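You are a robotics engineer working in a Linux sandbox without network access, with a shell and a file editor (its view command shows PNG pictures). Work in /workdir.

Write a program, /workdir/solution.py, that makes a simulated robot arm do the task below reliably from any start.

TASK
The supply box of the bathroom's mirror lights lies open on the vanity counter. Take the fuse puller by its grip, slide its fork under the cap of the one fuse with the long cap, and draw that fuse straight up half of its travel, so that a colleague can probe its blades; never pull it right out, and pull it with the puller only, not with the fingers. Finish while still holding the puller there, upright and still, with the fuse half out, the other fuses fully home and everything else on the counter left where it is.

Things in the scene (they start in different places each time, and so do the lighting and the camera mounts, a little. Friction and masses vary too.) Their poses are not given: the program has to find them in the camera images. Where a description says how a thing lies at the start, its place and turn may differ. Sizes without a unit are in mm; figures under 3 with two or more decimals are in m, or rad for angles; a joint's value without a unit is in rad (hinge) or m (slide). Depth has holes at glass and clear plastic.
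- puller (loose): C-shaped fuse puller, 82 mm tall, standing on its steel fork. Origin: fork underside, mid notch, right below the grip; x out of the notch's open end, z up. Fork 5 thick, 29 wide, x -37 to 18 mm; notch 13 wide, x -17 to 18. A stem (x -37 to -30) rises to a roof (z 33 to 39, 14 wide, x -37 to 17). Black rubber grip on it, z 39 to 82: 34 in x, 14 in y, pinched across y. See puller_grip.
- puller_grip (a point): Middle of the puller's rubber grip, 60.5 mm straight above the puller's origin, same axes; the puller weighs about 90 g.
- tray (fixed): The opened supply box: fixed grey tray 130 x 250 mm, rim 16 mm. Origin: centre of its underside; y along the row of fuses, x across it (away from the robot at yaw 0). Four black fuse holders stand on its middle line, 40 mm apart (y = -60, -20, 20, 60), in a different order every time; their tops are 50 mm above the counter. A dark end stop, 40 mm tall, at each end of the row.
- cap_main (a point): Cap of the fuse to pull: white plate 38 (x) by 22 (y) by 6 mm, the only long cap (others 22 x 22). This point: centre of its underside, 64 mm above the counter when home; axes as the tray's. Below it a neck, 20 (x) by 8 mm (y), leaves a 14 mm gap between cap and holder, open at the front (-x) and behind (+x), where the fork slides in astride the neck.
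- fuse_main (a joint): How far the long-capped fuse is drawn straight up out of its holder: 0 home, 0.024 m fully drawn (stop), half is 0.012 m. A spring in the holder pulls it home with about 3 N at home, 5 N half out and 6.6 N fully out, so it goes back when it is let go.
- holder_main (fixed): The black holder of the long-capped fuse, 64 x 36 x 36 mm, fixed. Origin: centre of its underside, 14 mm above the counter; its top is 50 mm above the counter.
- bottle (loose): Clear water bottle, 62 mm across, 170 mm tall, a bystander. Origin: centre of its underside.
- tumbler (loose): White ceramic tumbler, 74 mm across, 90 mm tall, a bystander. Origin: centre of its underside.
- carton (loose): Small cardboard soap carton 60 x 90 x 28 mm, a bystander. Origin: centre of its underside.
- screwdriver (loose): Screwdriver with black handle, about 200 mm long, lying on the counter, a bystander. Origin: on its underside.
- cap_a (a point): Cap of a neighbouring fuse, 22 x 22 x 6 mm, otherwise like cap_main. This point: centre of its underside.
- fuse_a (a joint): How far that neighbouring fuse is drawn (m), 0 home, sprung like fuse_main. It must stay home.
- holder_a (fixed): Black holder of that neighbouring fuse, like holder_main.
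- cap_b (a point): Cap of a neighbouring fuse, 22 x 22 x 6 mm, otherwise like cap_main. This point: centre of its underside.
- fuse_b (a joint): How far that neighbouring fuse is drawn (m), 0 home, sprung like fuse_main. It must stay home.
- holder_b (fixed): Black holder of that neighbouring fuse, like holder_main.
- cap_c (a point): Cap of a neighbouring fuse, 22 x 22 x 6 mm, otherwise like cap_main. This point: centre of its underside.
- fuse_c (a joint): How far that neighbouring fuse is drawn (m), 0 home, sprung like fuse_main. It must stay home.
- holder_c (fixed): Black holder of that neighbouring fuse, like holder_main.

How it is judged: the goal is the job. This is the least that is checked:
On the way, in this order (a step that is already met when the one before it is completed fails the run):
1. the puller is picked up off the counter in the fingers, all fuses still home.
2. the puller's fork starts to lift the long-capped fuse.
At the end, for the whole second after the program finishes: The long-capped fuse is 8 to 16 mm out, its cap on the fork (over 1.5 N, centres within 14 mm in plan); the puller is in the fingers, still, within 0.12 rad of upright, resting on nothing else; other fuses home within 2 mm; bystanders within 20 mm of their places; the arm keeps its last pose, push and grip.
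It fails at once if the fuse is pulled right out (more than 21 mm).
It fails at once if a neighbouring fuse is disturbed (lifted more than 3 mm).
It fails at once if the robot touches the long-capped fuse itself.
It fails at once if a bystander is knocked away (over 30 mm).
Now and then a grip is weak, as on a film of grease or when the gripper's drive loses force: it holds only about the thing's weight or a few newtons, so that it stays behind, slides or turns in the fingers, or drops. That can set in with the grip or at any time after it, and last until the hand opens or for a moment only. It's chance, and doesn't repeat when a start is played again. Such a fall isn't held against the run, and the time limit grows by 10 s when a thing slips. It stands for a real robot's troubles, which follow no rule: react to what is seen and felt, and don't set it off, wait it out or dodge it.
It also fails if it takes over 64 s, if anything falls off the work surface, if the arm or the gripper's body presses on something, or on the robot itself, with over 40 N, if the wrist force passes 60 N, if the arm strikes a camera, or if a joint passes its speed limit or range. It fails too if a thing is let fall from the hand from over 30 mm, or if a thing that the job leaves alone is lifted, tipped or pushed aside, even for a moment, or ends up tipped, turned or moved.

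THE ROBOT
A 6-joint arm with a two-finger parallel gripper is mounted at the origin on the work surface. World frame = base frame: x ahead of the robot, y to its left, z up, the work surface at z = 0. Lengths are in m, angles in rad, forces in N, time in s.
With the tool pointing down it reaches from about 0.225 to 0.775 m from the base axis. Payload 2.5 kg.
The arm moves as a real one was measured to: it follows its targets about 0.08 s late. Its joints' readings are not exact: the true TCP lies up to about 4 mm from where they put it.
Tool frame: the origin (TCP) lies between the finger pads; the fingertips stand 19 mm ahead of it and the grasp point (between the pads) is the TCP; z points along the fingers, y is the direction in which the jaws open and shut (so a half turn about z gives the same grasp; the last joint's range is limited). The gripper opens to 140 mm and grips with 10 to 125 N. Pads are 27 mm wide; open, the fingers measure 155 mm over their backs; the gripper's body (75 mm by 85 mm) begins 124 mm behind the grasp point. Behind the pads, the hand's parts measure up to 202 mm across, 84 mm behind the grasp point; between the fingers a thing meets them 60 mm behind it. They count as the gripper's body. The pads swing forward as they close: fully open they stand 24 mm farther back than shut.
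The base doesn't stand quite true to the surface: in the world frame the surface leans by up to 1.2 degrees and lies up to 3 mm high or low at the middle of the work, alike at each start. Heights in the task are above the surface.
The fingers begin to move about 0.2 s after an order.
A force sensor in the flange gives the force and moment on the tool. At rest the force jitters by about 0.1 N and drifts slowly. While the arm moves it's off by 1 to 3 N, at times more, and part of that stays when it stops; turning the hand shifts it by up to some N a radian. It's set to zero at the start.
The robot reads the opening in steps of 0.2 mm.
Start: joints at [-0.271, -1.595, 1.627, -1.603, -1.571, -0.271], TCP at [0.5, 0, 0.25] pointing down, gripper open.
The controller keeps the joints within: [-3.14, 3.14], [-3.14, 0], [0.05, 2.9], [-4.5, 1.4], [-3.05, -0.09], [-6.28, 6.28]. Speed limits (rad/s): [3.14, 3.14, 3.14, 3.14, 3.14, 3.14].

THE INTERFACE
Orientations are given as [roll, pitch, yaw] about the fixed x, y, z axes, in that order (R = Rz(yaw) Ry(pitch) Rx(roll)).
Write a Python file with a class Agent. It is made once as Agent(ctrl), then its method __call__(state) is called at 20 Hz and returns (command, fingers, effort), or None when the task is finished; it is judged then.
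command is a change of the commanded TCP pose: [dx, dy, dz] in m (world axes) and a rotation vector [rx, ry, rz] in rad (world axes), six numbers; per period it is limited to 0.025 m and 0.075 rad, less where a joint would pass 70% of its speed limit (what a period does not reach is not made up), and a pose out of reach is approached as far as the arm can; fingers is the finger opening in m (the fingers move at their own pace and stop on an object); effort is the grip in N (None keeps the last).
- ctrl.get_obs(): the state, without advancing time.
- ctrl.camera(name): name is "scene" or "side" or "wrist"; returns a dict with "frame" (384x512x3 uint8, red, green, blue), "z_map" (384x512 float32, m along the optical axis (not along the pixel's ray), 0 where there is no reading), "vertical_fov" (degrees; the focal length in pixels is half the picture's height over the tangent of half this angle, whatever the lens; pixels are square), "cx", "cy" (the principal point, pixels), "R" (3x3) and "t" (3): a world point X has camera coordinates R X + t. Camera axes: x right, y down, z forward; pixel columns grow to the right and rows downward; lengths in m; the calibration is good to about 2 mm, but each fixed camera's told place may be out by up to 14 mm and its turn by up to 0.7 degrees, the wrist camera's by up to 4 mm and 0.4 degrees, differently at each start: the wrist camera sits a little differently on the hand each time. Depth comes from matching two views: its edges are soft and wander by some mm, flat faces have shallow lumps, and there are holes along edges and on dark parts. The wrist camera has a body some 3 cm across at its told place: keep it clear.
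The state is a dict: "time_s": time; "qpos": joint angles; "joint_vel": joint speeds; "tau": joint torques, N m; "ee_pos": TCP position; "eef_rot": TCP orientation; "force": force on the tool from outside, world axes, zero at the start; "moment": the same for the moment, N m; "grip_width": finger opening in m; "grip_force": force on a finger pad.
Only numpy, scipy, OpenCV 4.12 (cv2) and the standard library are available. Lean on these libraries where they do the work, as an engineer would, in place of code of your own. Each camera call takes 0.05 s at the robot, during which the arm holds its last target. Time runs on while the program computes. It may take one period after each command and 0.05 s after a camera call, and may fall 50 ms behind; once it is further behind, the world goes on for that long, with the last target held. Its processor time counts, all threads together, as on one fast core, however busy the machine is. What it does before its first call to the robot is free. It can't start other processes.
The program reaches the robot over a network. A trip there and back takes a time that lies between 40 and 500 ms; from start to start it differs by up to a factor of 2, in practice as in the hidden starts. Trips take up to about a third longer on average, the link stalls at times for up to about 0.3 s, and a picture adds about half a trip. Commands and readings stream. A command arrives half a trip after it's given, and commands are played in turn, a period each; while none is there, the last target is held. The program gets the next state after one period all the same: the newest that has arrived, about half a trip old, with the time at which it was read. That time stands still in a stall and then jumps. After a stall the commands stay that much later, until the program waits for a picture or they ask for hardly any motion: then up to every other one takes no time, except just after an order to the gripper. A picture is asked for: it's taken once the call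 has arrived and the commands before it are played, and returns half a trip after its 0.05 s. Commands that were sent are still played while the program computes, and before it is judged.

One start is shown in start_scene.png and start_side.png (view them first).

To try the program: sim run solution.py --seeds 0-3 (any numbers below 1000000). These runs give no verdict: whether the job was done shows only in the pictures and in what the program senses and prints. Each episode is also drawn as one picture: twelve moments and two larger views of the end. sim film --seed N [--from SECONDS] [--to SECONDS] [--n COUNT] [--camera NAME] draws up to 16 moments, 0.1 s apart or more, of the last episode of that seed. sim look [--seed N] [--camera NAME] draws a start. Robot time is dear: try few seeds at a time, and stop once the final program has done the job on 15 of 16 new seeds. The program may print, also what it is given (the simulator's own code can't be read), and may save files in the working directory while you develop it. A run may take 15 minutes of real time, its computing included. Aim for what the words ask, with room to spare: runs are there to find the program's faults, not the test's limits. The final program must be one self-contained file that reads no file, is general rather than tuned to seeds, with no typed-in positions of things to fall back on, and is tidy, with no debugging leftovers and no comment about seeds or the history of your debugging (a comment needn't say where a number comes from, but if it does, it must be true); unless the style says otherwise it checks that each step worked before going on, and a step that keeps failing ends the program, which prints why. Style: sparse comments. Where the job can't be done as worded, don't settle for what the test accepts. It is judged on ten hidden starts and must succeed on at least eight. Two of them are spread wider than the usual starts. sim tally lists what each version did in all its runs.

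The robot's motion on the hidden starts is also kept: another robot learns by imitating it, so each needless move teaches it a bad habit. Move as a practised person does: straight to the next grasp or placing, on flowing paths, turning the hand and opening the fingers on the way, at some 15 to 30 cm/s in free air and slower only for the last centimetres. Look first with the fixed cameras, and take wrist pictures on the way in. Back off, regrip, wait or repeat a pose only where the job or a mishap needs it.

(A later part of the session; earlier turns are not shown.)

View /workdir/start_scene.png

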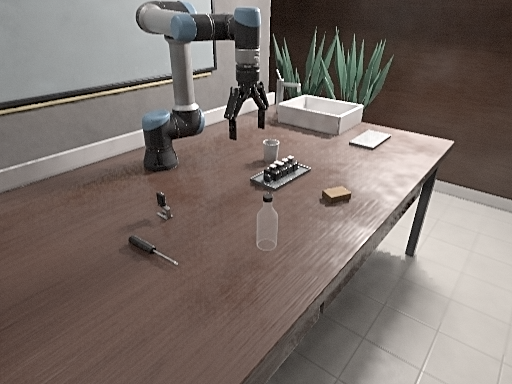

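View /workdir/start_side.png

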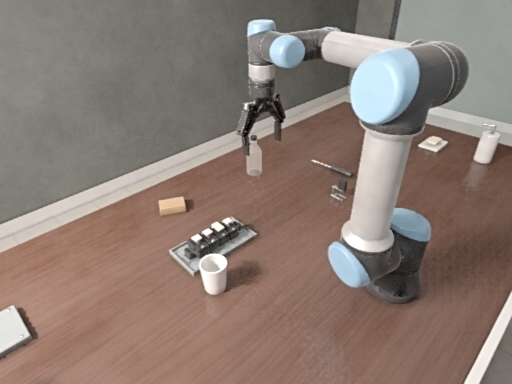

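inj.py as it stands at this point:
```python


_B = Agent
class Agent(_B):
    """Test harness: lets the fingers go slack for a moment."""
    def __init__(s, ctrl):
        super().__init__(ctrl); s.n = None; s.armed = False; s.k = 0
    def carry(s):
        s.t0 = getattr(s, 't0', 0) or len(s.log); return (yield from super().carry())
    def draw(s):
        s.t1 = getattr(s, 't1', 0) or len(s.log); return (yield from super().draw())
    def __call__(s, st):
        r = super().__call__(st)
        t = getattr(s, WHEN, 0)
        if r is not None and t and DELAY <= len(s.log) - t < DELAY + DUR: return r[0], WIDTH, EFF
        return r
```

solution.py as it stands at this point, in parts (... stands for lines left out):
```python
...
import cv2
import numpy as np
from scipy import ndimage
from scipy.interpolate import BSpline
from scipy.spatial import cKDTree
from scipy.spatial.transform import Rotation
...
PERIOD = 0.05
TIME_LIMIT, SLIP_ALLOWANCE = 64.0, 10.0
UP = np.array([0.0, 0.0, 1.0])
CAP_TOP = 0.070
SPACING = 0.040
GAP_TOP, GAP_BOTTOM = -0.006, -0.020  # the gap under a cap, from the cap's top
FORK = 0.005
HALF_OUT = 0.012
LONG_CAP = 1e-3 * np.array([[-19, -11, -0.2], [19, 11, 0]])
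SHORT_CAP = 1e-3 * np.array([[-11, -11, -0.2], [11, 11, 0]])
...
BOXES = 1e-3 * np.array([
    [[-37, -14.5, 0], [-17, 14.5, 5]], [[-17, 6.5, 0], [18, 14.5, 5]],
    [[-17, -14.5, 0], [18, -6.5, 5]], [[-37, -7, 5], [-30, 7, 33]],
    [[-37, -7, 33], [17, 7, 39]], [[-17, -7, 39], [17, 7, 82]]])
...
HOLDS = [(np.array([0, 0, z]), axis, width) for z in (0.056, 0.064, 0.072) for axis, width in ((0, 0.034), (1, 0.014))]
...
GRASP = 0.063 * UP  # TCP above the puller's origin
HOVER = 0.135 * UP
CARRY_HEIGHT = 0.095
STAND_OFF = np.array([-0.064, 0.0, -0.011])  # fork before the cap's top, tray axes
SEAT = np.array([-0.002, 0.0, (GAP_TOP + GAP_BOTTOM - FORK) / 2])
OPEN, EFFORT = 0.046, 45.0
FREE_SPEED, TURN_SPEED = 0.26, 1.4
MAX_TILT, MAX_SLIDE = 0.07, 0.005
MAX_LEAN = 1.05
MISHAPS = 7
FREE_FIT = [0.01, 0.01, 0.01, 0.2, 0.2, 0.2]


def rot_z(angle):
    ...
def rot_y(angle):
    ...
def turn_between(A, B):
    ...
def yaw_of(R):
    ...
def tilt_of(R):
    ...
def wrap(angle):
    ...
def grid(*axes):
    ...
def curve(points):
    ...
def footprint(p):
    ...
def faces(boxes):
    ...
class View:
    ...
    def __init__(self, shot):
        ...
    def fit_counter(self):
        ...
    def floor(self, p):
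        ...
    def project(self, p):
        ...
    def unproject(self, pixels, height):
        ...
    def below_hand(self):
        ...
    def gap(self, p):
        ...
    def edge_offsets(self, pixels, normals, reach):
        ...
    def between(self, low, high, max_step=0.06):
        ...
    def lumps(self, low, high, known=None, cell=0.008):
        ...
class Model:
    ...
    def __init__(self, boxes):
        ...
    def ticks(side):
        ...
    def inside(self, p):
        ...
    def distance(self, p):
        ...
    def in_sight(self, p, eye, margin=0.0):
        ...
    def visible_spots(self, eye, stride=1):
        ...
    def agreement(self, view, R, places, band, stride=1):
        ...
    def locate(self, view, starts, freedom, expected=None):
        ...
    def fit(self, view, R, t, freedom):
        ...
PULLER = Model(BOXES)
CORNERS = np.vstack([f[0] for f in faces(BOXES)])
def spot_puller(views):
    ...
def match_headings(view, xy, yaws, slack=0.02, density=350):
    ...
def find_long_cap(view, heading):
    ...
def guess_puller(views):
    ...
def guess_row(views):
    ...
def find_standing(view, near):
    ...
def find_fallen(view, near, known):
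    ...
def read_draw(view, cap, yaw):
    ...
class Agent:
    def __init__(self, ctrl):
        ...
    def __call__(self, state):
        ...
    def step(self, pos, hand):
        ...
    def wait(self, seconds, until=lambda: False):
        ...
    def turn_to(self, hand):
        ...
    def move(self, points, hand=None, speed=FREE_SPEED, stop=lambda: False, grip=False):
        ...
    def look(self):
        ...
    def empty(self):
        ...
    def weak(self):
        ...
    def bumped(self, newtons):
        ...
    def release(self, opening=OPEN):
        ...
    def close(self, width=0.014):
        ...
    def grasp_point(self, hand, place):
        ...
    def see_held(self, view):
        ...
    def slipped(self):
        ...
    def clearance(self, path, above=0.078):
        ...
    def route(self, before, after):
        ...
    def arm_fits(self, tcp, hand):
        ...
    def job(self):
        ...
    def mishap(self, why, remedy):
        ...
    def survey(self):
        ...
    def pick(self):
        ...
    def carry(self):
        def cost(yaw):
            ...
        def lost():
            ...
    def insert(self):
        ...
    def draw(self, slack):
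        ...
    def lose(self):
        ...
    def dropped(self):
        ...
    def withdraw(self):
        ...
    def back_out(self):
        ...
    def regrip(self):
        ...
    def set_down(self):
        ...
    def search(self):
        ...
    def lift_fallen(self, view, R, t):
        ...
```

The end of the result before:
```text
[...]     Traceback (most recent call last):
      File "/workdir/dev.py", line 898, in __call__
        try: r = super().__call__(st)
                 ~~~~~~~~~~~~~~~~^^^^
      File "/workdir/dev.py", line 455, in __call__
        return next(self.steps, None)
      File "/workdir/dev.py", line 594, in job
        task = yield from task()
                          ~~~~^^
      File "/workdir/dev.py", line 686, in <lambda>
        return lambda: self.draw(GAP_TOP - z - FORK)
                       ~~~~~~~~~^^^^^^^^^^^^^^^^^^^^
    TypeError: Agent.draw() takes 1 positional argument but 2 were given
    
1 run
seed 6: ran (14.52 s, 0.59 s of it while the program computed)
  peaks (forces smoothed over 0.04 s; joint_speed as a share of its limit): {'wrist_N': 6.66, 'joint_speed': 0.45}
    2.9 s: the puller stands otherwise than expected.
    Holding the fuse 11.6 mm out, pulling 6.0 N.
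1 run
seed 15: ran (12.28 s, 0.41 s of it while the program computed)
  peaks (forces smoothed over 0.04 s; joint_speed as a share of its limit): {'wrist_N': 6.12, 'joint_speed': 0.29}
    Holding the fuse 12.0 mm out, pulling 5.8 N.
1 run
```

```bash
cd /workdir; sed -i 's/MAX_TILT, MAX_SLIDE = 0.07,/MAX_TILT, MAX_SLIDE = 0.08,/' solution.py; sed -i 's/def draw(s):/def draw(s, k):/; s/super().draw()/super().draw(k)/' inj.py; . inj.sh; inj "'t1',10,3,0.016,45" 14-14 c | grep -v drawn; wc -l solution.py; sed -n 305,560p solution.py
```

```text
seed 14: ran (15.64 s, 0.62 s of it while the program computed)
  peaks (forces smoothed over 0.04 s; joint_speed as a share of its limit): {'wrist_N': 7.62, 'joint_speed': 0.23}
    9.4 s: the grip gave way under the pull.
    Holding the fuse 12.8 mm out, pulling 5.8 N.
1 run
885 solution.py
    centre = view.project(base + 0.035 * UP)
    half, play = int(0.058 * density), int(slack * density)
    side, size = 2 * half + 1, 2 * (half + play) + 1
    warp = np.c_[np.eye(2) * shrink, half + play - centre * shrink]
    patch = cv2.warpAffine(cv2.GaussianBlur(view.rgb, (3, 3), 0.4 / shrink), warp, (size, size)).astype(np.float32)
    seen = cv2.warpAffine((view.height > 0.12).astype(np.uint8), warp, (size, size), borderValue=1) == 0
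    if seen.mean() < 0.3:
        return np.zeros(len(yaws)), np.tile(base, (len(yaws), 1))
    total = patch.sum(axis=2) + 30
    light, hue = np.log(total), 8 * (patch[..., 0] - patch[..., 2]) / total
    layers = np.float32([light - np.median(light[seen]), hue - np.median(hue[seen]), np.ones_like(hue)]) * seen
    parts = faces(BOXES)
    corners, normals = np.array([f[0] for f in parts]), np.array([f[1] for f in parts])
    shades = np.array([0 if i == len(BOXES) - 1 else 1 if n[2] else 2 for _, n, i in parts])
    masks = []
    for yaw in yaws:
        R = rot_z(yaw)
        quads = corners @ R.T + base
        front = np.einsum("ij,ij->i", normals @ R.T, view.eye - quads[:, 0]) > 0
        pixels = ((view.project(quads) - centre) * shrink + half + 0.5) * 4 - 0.5
        art = np.zeros((4 * side, 4 * side, 3), np.uint8)
        for quad, shade in zip(np.rint(pixels[front]).astype(np.int32), shades[front]):
            cv2.fillConvexPoly(art, quad, (255 * np.eye(3)[shade]).tolist())
        masks.append(cv2.resize(art, (side, side), interpolation=cv2.INTER_AREA).reshape(-1, 3))
    windows = np.lib.stride_tricks.sliding_window_view(layers, (side, side), axis=(1, 2)).reshape(-1, side * side)
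    light, hue, count = (windows @ (np.hstack(masks) / np.float32(255))).reshape(3, -1, len(yaws), 3)
    gain = ((light ** 2 + np.minimum(hue, 0) ** 2) / (count + 1)).sum(axis=2)
    shift = np.transpose(np.divmod(gain.argmax(axis=0), 2 * play + 1))[:, ::-1] - play
    return gain.max(axis=0) / (layers[:2] ** 2).sum(), view.unproject(view.project(base) + shift / shrink, 0.0)


def find_long_cap(view, heading):
    """Centre of the long cap's top and the tray's yaw nearest to heading, or None."""
    level = (abs(view.height - CAP_TOP) < 0.006).astype(np.uint8)
    labels, _ = ndimage.label(cv2.morphologyEx(level, cv2.MORPH_OPEN, np.ones((3, 3))))
    tops = []
    for i, box in enumerate(ndimage.find_objects(labels), 1):
        own = labels[box] == i
        p = view.xyz[box][own].astype(float)
        area = len(p) * (np.median(view.z[box][own]) / view.f) ** 2
        if 2.5e-4 < area < 1.2e-3 and footprint(p)[2] < 0.048 and footprint(p)[3] > 0.013:
            tops.append(p)
    centres = np.array([p.mean(axis=0) for p in tops])
    for p, centre in sorted(zip(tops, centres), key=lambda c: -len(c[0])):
        pitches = np.linalg.norm(centres - centre, axis=1) / SPACING
        mates = (abs(pitches - np.rint(pitches)) < 0.15) & (pitches < 3.5)
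        if mates.sum() < 2:
            continue
        row = footprint(centres[mates])[1]
        yaw = heading + wrap(2 * (np.arctan2(-row[0], row[1]) - heading)) / 2
        R = rot_z(yaw)
        if np.ptp(np.percentile(p @ R[:, 0], [2, 98])) < 0.030:
            continue
        slots = np.rint((centres[mates] - centre) @ R[:, 1] / SPACING)
        caps = Model([(SHORT_CAP if k else LONG_CAP) + [0, k * SPACING, 0] for k in slots])
        area, R, t = caps.fit(view, R, centre, [0.01, 0.01, 0.01, 0.02, 0.02, 0.1])
        if area > 400:
            return t, yaw_of(R)
    return None


def guess_puller(views):
    """Rough place and yaw of the standing puller from far views, or None."""
    spots = spot_puller(views)
    if not spots:
        return None
    yaws = np.radians(np.arange(0, 360, 15))
    mean = np.mean(list(spots.values()), axis=0)
    matches = [match_headings(view, spots.get(view, mean), yaws) for view in views]
    best = sum(scores for scores, _ in matches).argmax()
    place = max(matches, key=lambda m: m[0][best])[1][best]
    return np.r_[place[:2], views[-1].floor(place)], yaws[best]


def guess_row(views):
    """Middle of the row of caps and the tray's yaw, or None."""
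    rows = []
    for view in views:
        for p, h, _ in view.lumps(0.042, 0.11):
            centre, axis, length, width = footprint(p)
            if 0.12 < length < 0.24 and width < 0.1 and 0.058 < np.percentile(h, 98) < 0.08:
                rows.append((len(p), np.r_[centre, views[-1].floor(centre) + CAP_TOP], np.arctan2(-axis[0], axis[1])))
    return max(rows, key=lambda r: r[0])[1:] if rows else None


def find_standing(view, near):
    """Pose of the puller standing near a place, from a close wrist picture, or None."""
    yaws = np.radians(np.arange(0, 360, 8))
    shifts = grid([-0.002, 0, 0.002], [-0.002, 0, 0.002], [0])
    tops = []
    for p, h, _ in view.lumps(0.075, view.below_hand()):
        p = p[h > np.percentile(h, 90) - 0.007]
        if len(p) > 60 and footprint(p)[2] < 0.05:
            tops.append(np.r_[footprint(p)[0], np.percentile(p[:, 2], 70) - BOXES[-1, 1, 2]])
    for base in sorted(tops, key=lambda b: np.linalg.norm(b[:2] - near[:2]))[:2]:
        scores, places = match_headings(view, base[:2], yaws, 0.007, 600)
        outlined = rot_z(yaws[scores.argmax()]), np.r_[places[scores.argmax(), :2], base[2]]
        starts = [(rot_z(yaw), base + shifts) for yaw in yaws]
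        area, R, t = PULLER.locate(view, starts, [0.01, 0.01, 0.005, 0.005, 0.005, 0.2], outlined)
        if area > 600:
            return R, t
    return None


def find_fallen(view, near, known):
    """Pose of the puller lying in any attitude near a place, or None."""
    lumps = [p for p, _, _ in view.lumps(0.008, view.below_hand(), known) if len(p) > 200 and 0.04 < footprint(p)[2] < 0.12]
    shifts = grid(*[[-0.006, 0, 0.006]] * 3)
    nudges = Rotation.from_rotvec(grid(*[[-0.13, 0, 0.13]] * 3)).as_matrix()
    for p in sorted(lumps, key=lambda p: np.linalg.norm(p.mean(axis=0) - near))[:2]:
        centre, coarse = p.mean(axis=0), []
        cloud = cKDTree(p[::len(p) // 400 + 1])
        for R in Rotation.random(1500, random_state=0).as_matrix():
            spots = PULLER.visible_spots(R.T @ (view.eye - centre), 23)[0] @ R.T
            if len(spots) > 5:
                t = centre - spots.mean(axis=0)
                coarse.append((cloud.query(spots + t)[0].mean() + PULLER.distance((cloud.data[::6] - t) @ R).mean(), R, t))
        fits = []
        for _, R, t in sorted(coarse, key=lambda c: c[0])[:8]:
            starts = [(N @ R, centre + N @ (t - centre) + shifts) for N in nudges]
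            fits.append(PULLER.locate(view, starts, FREE_FIT))
        area, R, t = max(fits, key=lambda f: f[0])
        if area > 600 and np.mean(PULLER.distance((p - t) @ R) < 0.004) > 0.6:
            return R, t
    return None


def read_draw(view, cap, yaw):
    """How far the long cap stands above its home, or None if it is hidden."""
    p = (view.xyz[view.valid & (abs(view.height - CAP_TOP - 0.009) < 0.016)] - cap) @ rot_z(yaw)
    z = p[(p[:, 0] > 0.011) & (p[:, 0] < 0.017) & (abs(p[:, 1]) < 0.009), 2]
    return np.median(z) if len(z) >= 20 else None


class Agent:
    def __init__(self, ctrl):
        self.ctrl = ctrl
        self.state = ctrl.get_obs()
        self.pos = np.array(self.state["ee_pos"], float)
        # The hand's frame is the tool's with z up, so it matches that of the puller it holds.
        self.hand = Rotation.from_euler("xyz", self.state["eef_rot"]).as_matrix() @ np.diag([1, -1, -1])
        self.fingers = self.state["grip_width"]
        self.mount = None
        self.held = np.eye(3), -GRASP  # the puller's turn and place in the hand
        self.off_centre = 0.0  # where the camera sees the middle of the jaws
        self.mishaps = 0
        self.steps = self.job()

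    def __call__(self, state):
        self.state = state
        return next(self.steps, None)

    # Motion and sensing

    def step(self, pos, hand):
        command = np.r_[pos - self.pos, turn_between(self.hand, hand)]
        self.pos, self.hand = pos, hand
        return command, self.fingers, EFFORT

    def wait(self, seconds, until=lambda: False):
        for _ in range(round(seconds / PERIOD)):
            if until():
                return
            yield self.step(self.pos, self.hand)

    def turn_to(self, hand):
        """Rotation vector to a hand attitude, the long way round if the last joint needs it."""
        turn = turn_between(self.hand, hand)
        if abs(self.state["qpos"][5] - turn[2]) > 5.3:
            turn *= 1 - 2 * np.pi / np.linalg.norm(turn)
        return turn

    def move(self, points, hand=None, speed=FREE_SPEED, stop=lambda: False, grip=False):
        """Follow a smooth path, turning on the way; False if stop() cut it short.

        With grip, the fingers are ordered shut so that they start to move on arrival.
        """
        path = curve([self.pos, *points])
        along = np.r_[0, np.cumsum(np.linalg.norm(np.diff(path, axis=0), axis=1) + 1e-9)]
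        start = self.hand
        turn = np.zeros(3) if hand is None else self.turn_to(hand)
        top = 1 / max(along[-1] / speed, np.linalg.norm(turn) / TURN_SPEED, 0.05)
        done, rate, halted = 0.0, 0.0, False
        while done < 1:
            halted = halted or stop()
            if halted:
                rate -= top / (0.25 * speed / FREE_SPEED) * PERIOD
                if rate <= 0:
                    break
            else:
                brake = top / 0.5 * PERIOD
                rate = min(top, rate + top / 0.35 * PERIOD,
                           np.sqrt(2 * brake * (1 - done) / PERIOD + brake ** 2 / 4) - brake / 2 + 1e-3)
            done = min(1.0, done + rate * PERIOD)
            if grip and not halted and (1 - done) * along[-1] < 0.002:
                self.fingers = 0.0
            pos = np.array([np.interp(done * along[-1], along, axis) for axis in path.T])
            yield self.step(pos, Rotation.from_rotvec(done * turn).as_matrix() @ start)
        return not halted

    def look(self):
        """A wrist picture, with the hand's pose at that moment."""
        view = View(self.ctrl.camera("wrist"))
        self.state = self.ctrl.get_obs()
        if self.mount is None:
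            self.mount = view.R @ self.hand, self.hand.T @ (view.eye - self.pos)
        view.hand = view.R.T @ self.mount[0]
        view.tcp = view.eye - view.hand @ self.mount[1]
        if np.linalg.norm(view.tcp - self.pos) > 0.006:  # the arm fell short of its commands
            self.pos, self.hand = view.tcp, view.hand
        return view

    def empty(self):
        return self.state["grip_width"] < 0.0025

    def weak(self):
        return self.state["grip_force"] < 0.7 * EFFORT

    def bumped(self, newtons):
        """A test for the force having changed from what it is now."""
        rest = np.array(self.state["force"])
        return lambda: np.linalg.norm(self.state["force"] - rest) > newtons

    def release(self, opening=OPEN):
        self.fingers = opening
        yield from self.wait(1.5, lambda: self.state["grip_width"] > opening - 0.006)

    def close(self, width=0.014):
        """Shut the fingers; True if they hold something of that width firmly."""
        self.fingers = 0.0
        yield from self.wait(1.5, lambda: self.state["grip_force"] > 5 or self.empty())
        yield from self.wait(0.2, lambda: not self.weak())
        return abs(self.state["grip_width"] - width) < 0.005 and not self.weak()

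    def grasp_point(self, hand, place):
        return place + GRASP - self.off_centre * hand[:, 1]

    def see_held(self, view):
        """Measure how the puller sits in the fingers; returns the place of its fork."""
        R, t = view.hand @ self.held[0], view.tcp + view.hand @ self.held[1]
        slides = grid(np.arange(-0.012, 0.013, 0.003), [-0.003, 0, 0.003], np.arange(-0.039, 0.01, 0.003)) @ view.hand.T
        straight = PULLER.locate(view, [(R, t + slides)], [0.01] * 3 + [0.0005] * 3, (R, t))
        swing = 0.4 if straight[0] > 400 else 1.2
        turns = [view.hand @ rot_y(a) for a in np.arange(-swing, swing + 0.01, 0.1)]
        turned = PULLER.locate(view, [(N, view.tcp - N @ GRASP + slides) for N in turns], [0.01] * 3 + [0.002, 0.2, 0.002])
        # A turn is poorly seen from above, so it has to explain the picture distinctly better.
        _, R, t = turned if turned[0] > 1.15 * straight[0] else straight
        offset = view.hand.T @ (t - view.tcp)
        if np.linalg.norm((t - self.cap)[:2]) > 0.04 and max(straight[0], turned[0]) > 400:
            self.off_centre = offset[1]  # only while no cap hides the tines
        offset[1] = self.off_centre
        self.held = view.hand.T @ R, offset
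        return view.tcp + view.hand @ offset

    def slipped(self):
        x, _, z = self.held[1] + GRASP
```

```bash
cd /workdir; sed -i '/outlined)$/{n;s/area > 600/area > 520/}' solution.py; grep -n "area > " solution.py; sim run solution.py --seeds 2000-2015 | tee final.log | grep -v 'printed:'; sim tally | tail -3
```

```text
361:        if area > 400:
404:        if area > 520:
427:        if area > 600 and np.mean(PULLER.distance((p - t) @ R) < 0.004) > 0.6:
806:        if area > 400:
seed 2000: ran (11.08 s, 0.45 s of it while the program computed)
  peaks (forces smoothed over 0.04 s; joint_speed as a share of its limit): {'wrist_N': 6.68, 'joint_speed': 0.2}
    Holding the fuse 11.4 mm out, pulling 5.8 N.
seed 2001: ran (12.04 s, 0.57 s of it while the program computed)
  peaks (forces smoothed over 0.04 s; joint_speed as a share of its limit): {'wrist_N': 6.62, 'joint_speed': 0.5}
    Holding the fuse 12.8 mm out, pulling 6.1 N.
seed 2002: ran (12.4 s, 0.56 s of it while the program computed)
  peaks (forces smoothed over 0.04 s; joint_speed as a share of its limit): {'wrist_N': 6.23, 'joint_speed': 0.25}
    Holding the fuse 11.9 mm out, pulling 6.7 N.
seed 2003: ran (13.16 s, 0.49 s of it while the program computed)
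  peaks (forces smoothed over 0.04 s; joint_speed as a share of its limit): {'wrist_N': 6.5, 'joint_speed': 0.18}
    Holding the fuse 12.1 mm out, pulling 6.3 N.
seed 2004: ran (13.16 s, 0.33 s of it while the program computed)
  peaks (forces smoothed over 0.04 s; joint_speed as a share of its limit): {'wrist_N': 6.69, 'joint_speed': 0.4}
    Holding the fuse 10.9 mm out, pulling 5.7 N.
seed 2005: ran (12.18 s, 0.41 s of it while the program computed)
  peaks (forces smoothed over 0.04 s; joint_speed as a share of its limit): {'wrist_N': 6.18, 'joint_speed': 0.18}
    Holding the fuse 11.8 mm out, pulling 5.0 N.
seed 2006: ran (12.5 s, 0.49 s of it while the program computed)
  peaks (forces smoothed over 0.04 s; joint_speed as a share of its limit): {'wrist_N': 6.55, 'joint_speed': 0.37}
    Holding the fuse 12.3 mm out, pulling 5.6 N.
seed 2007: ran (12.32 s, 0.45 s of it while the program computed)
  peaks (forces smoothed over 0.04 s; joint_speed as a share of its limit): {'wrist_N': 6.77, 'joint_speed': 0.19}
    Holding the fuse 11.8 mm out, pulling 5.6 N.
seed 2008: ran (12.21 s, 0.33 s of it while the program computed)
  peaks (forces smoothed over 0.04 s; joint_speed as a share of its limit): {'wrist_N': 6.52, 'joint_speed': 0.56}
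    Holding the fuse 11.5 mm out, pulling 6.1 N.
seed 2009: ran (12.4 s, 0.32 s of it while the program computed)
  peaks (forces smoothed over 0.04 s; joint_speed as a share of its limit): {'wrist_N': 6.43, 'joint_speed': 0.37}
    Holding the fuse 11.5 mm out, pulling 4.6 N.
seed 2010: ran (11.12 s, 0.31 s of it while the program computed)
  peaks (forces smoothed over 0.04 s; joint_speed as a share of its limit): {'wrist_N': 6.15, 'joint_speed': 0.53}
    Holding the fuse 11.9 mm out, pulling 6.1 N.
seed 2011: ran (13.82 s, 0.93 s of it while the program computed)
  peaks (forces smoothed over 0.04 s; joint_speed as a share of its limit): {'wrist_N': 6.34, 'joint_speed': 0.34}
    Holding the fuse 12.0 mm out, pulling 5.5 N.
seed 2012: ran (12.22 s, 0.61 s of it while the program computed)
  peaks (forces smoothed over 0.04 s; joint_speed as a share of its limit): {'wrist_N': 6.19, 'joint_speed': 0.34}
    Holding the fuse 11.8 mm out, pulling 5.7 N.
seed 2013: ran (14.37 s, 0.67 s of it while the program computed)
  peaks (forces smoothed over 0.04 s; joint_speed as a share of its limit): {'wrist_N': 6.45, 'joint_speed': 0.36}
    Holding the fuse 12.2 mm out, pulling 6.1 N.
seed 2014: ran (12.93 s, 1.26 s of it while the program computed)
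  peaks (forces smoothed over 0.04 s; joint_speed as a share of its limit): {'wrist_N': 6.38, 'joint_speed': 0.53}
    Holding the fuse 11.9 mm out, pulling 6.0 N.
seed 2015: ran (15.59 s, 0.35 s of it while the program computed)
  peaks (forces smoothed over 0.04 s; joint_speed as a share of its limit): {'wrist_N': 6.32, 'joint_speed': 0.53}
    5.8 s: the puller stayed behind.
    Holding the fuse 11.6 mm out, pulling 5.5 N.
seed 2000 drawn, picture: /workdir/pics/film_70_2000.png
seed 2001 drawn, picture: /workdir/pics/film_70_2001.png
seed 2002 drawn, picture: /workdir/pics/film_70_2002.png
seed 2003 drawn, picture: /workdir/pics/film_70_2003.png
seed 2004 drawn, picture: /workdir/pics/film_70_2004.png
seed 2005 drawn, picture: /workdir/pics/film_70_2005.png
seed 2006 drawn, picture: /workdir/pics/film_70_2006.png
seed 2007 drawn, picture: /workdir/pics/film_70_2007.png
seed 2008 drawn, picture: /workdir/pics/film_70_2008.png
seed 2009 drawn, picture: /workdir/pics/film_70_2009.png
seed 2010 drawn, picture: /workdir/pics/film_70_2010.png
seed 2011 drawn, picture: /workdir/pics/film_70_2011.png
seed 2012 drawn, picture: /workdir/pics/film_70_2012.png
seed 2013 drawn, picture: /workdir/pics/film_70_2013.png
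seed 2014 drawn, picture: /workdir/pics/film_70_2014.png
seed 2015 drawn, picture: /workdir/pics/film_70_2015.png
16 run
version 15, dev.py: 2 runs, on seeds 6,15; peak wrist force 7 N, highest fall 0 mm, largest shift of a thing to be left alone 0 mm
version 16, dev.py: 1 runs, on seeds 14; peak wrist force 8 N, highest fall 6 mm, largest shift of a thing to be left alone 0 mm
version 17, solution.py as it stands: 16 runs, on seeds 2000-2015; peak wrist force 7 N, highest fall 0 mm, largest shift of a thing to be left alone 0 mm
```

```bash
cd /workdir; python3 - <<'E'
import cv2,numpy as np
ims=[cv2.resize(cv2.imread(f'pics/film_70_{s}.png')[675+140:675+320,240:480],None,fx=2,fy=2,interpolation=cv2.INTER_CUBIC) for s in range(2000,2016)]
cv2.imwrite('v.png',np.vstack([np.hstack(ims[i:i+4]) for i in range(0,16,4)]))
E
grep -n "print(\|#" solution.py
```

View /workdir/v.png

View /workdir/pics/film_70_2015.png

```text
17:GAP_TOP, GAP_BOTTOM = -0.006, -0.020  # the gap under a cap, from the cap's top
22:# The puller as boxes (low corner, high corner); the last is the rubber grip.
27:# Where a fallen puller can be pinched: point, axis of the jaws, width.
32:GRASP = 0.063 * UP  # TCP above the puller's origin
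35:STAND_OFF = np.array([-0.064, 0.0, -0.011])  # fork before the cap's top, tray axes
80:def footprint(p):
114:        self.tcp = self.hand = None  # set for wrist pictures
292:            _, _, length, width = footprint(p)
345:        if 2.5e-4 < area < 1.2e-3 and footprint(p)[2] < 0.048 and footprint(p)[3] > 0.013:
353:        row = footprint(centres[mates])[1]
384:            centre, axis, length, width = footprint(p)
397:        if len(p) > 60 and footprint(p)[2] < 0.05:
398:            tops.append(np.r_[footprint(p)[0], np.percentile(p[:, 2], 70) - BOXES[-1, 1, 2]])
411:    lumps = [p for p, _, _ in view.lumps(0.008, view.below_hand(), known) if len(p) > 200 and 0.04 < footprint(p)[2] < 0.12]
444:        # The hand's frame is the tool's with z up, so it matches that of the puller it holds.
448:        self.held = np.eye(3), -GRASP  # the puller's turn and place in the hand
449:        self.off_centre = 0.0  # where the camera sees the middle of the jaws
457:    # Motion and sensing
513:        if np.linalg.norm(view.tcp - self.pos) > 0.006:  # the arm fell short of its commands
550:        # A turn is poorly seen from above, so it has to explain the picture distinctly better.
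554:            self.off_centre = offset[1]  # only while no cap hides the tines
586:    # The job: each step returns the next one.
592:                print("Gave up:", "too many steps failed." if self.mishaps >= MISHAPS else "out of time.")
597:        print(f"{self.state['time_s']:.1f} s: {why}.")
608:            print("Gave up: the puller or the row of fuses is not in sight.")
723:                print(f"Holding the fuse {1000 * out:.1f} mm out, pulling {pull:.1f} N.")
728:    # Remedies
792:            print("Gave up: there is no free spot to put the puller on.")
869:            print("Gave up: the fallen puller lies where the fingers can't get at it.")
```

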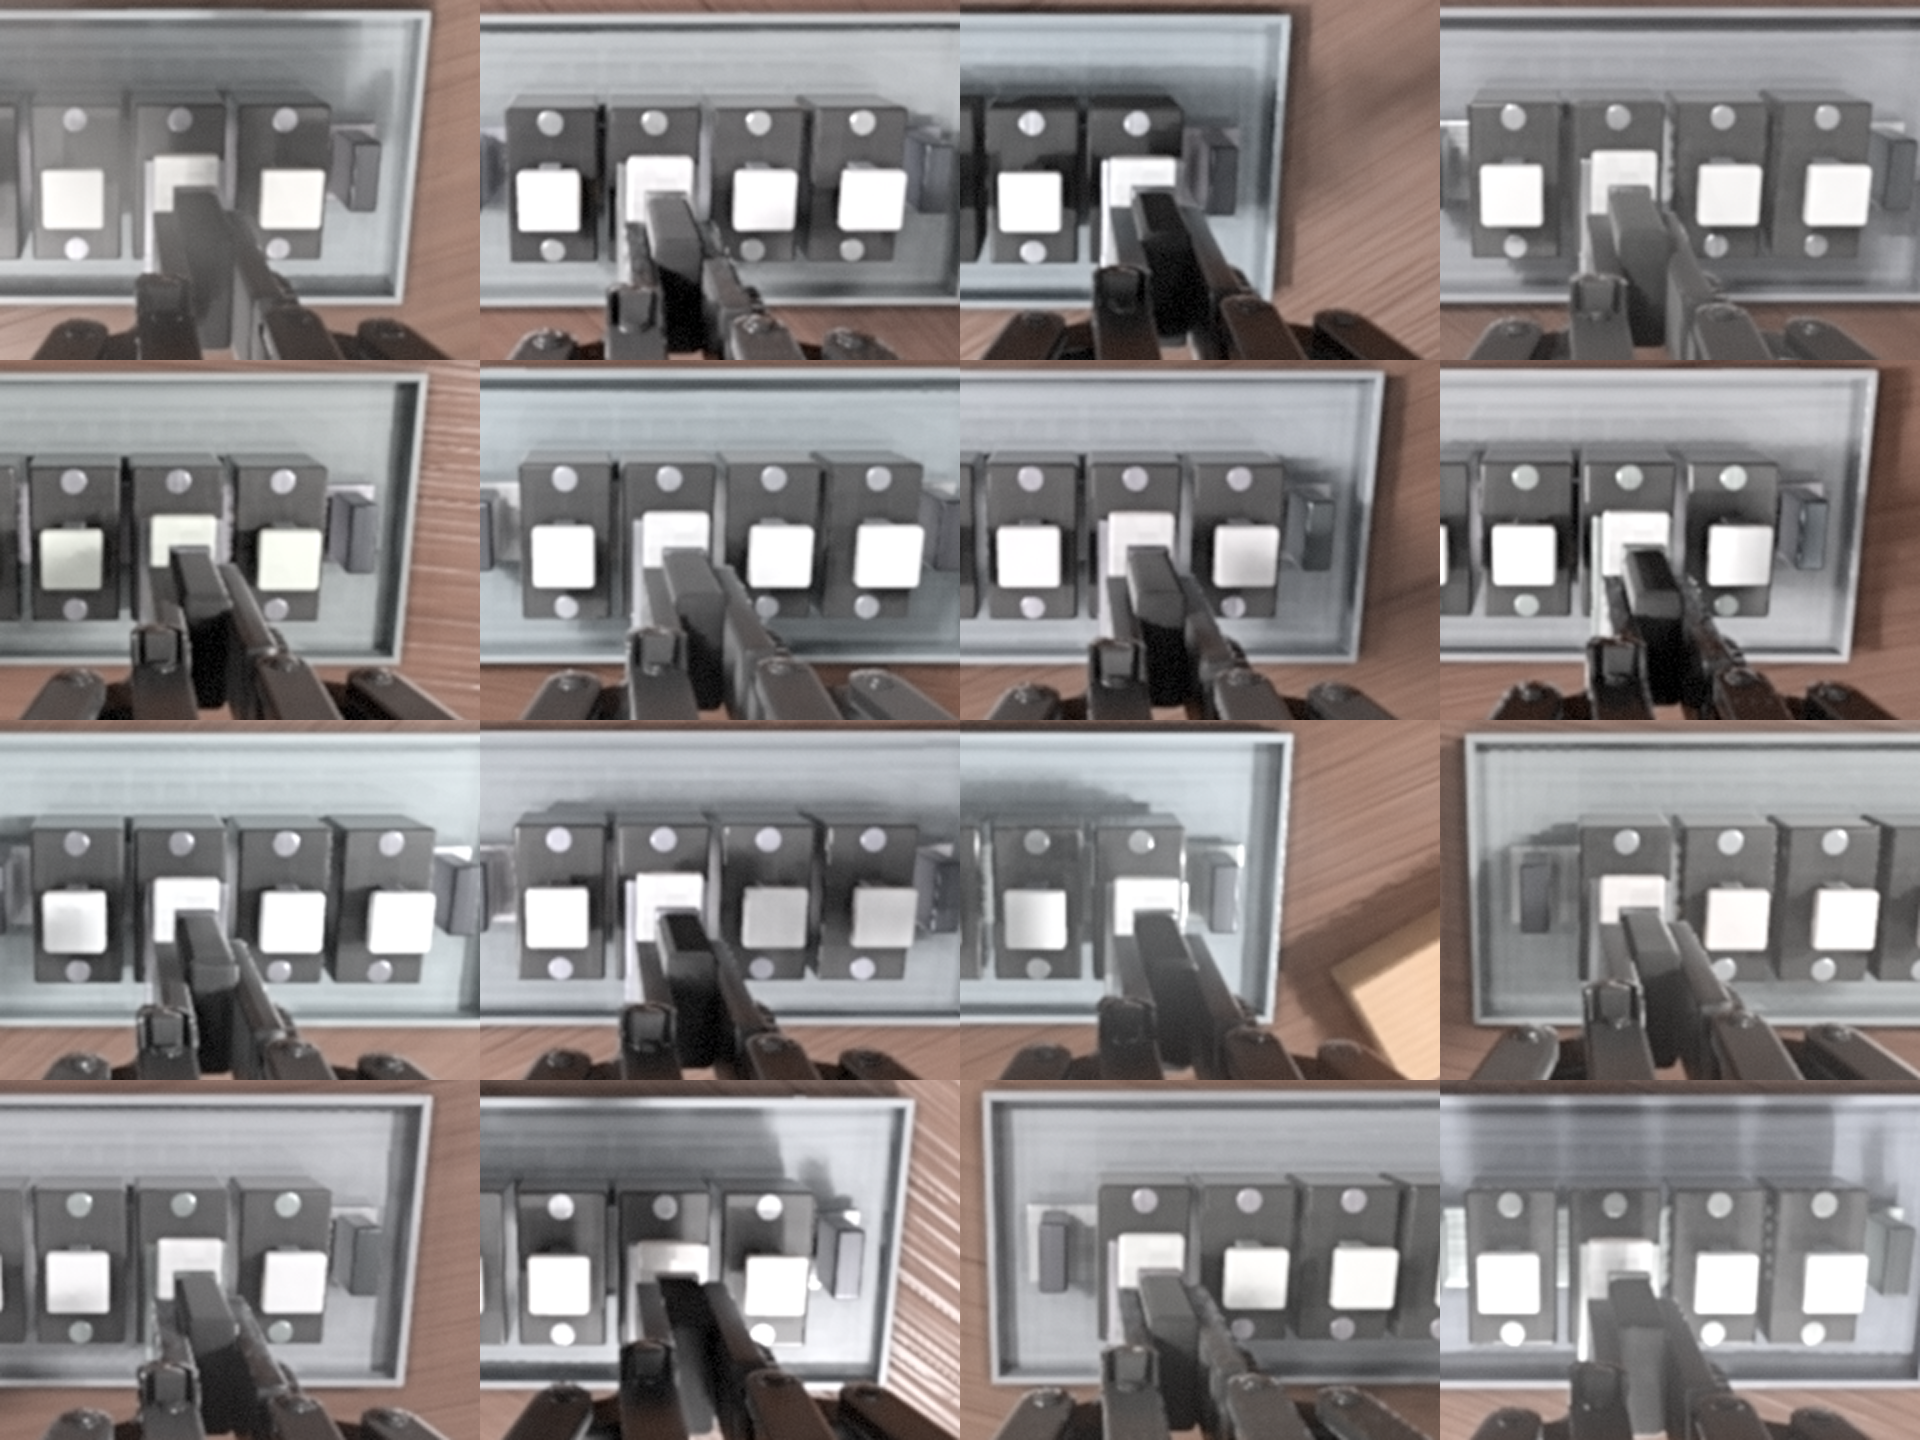

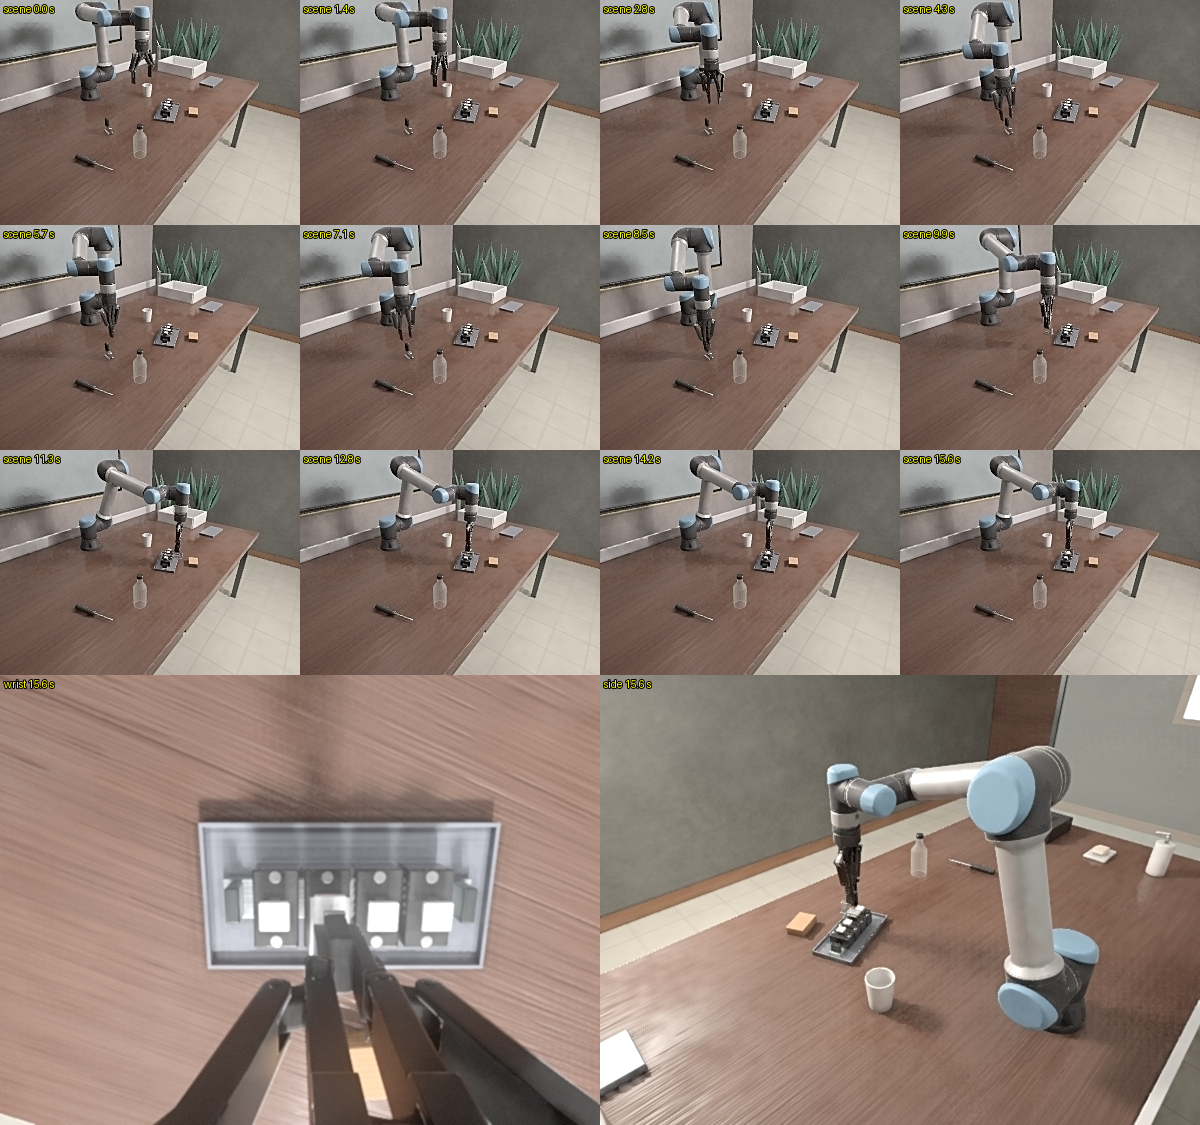

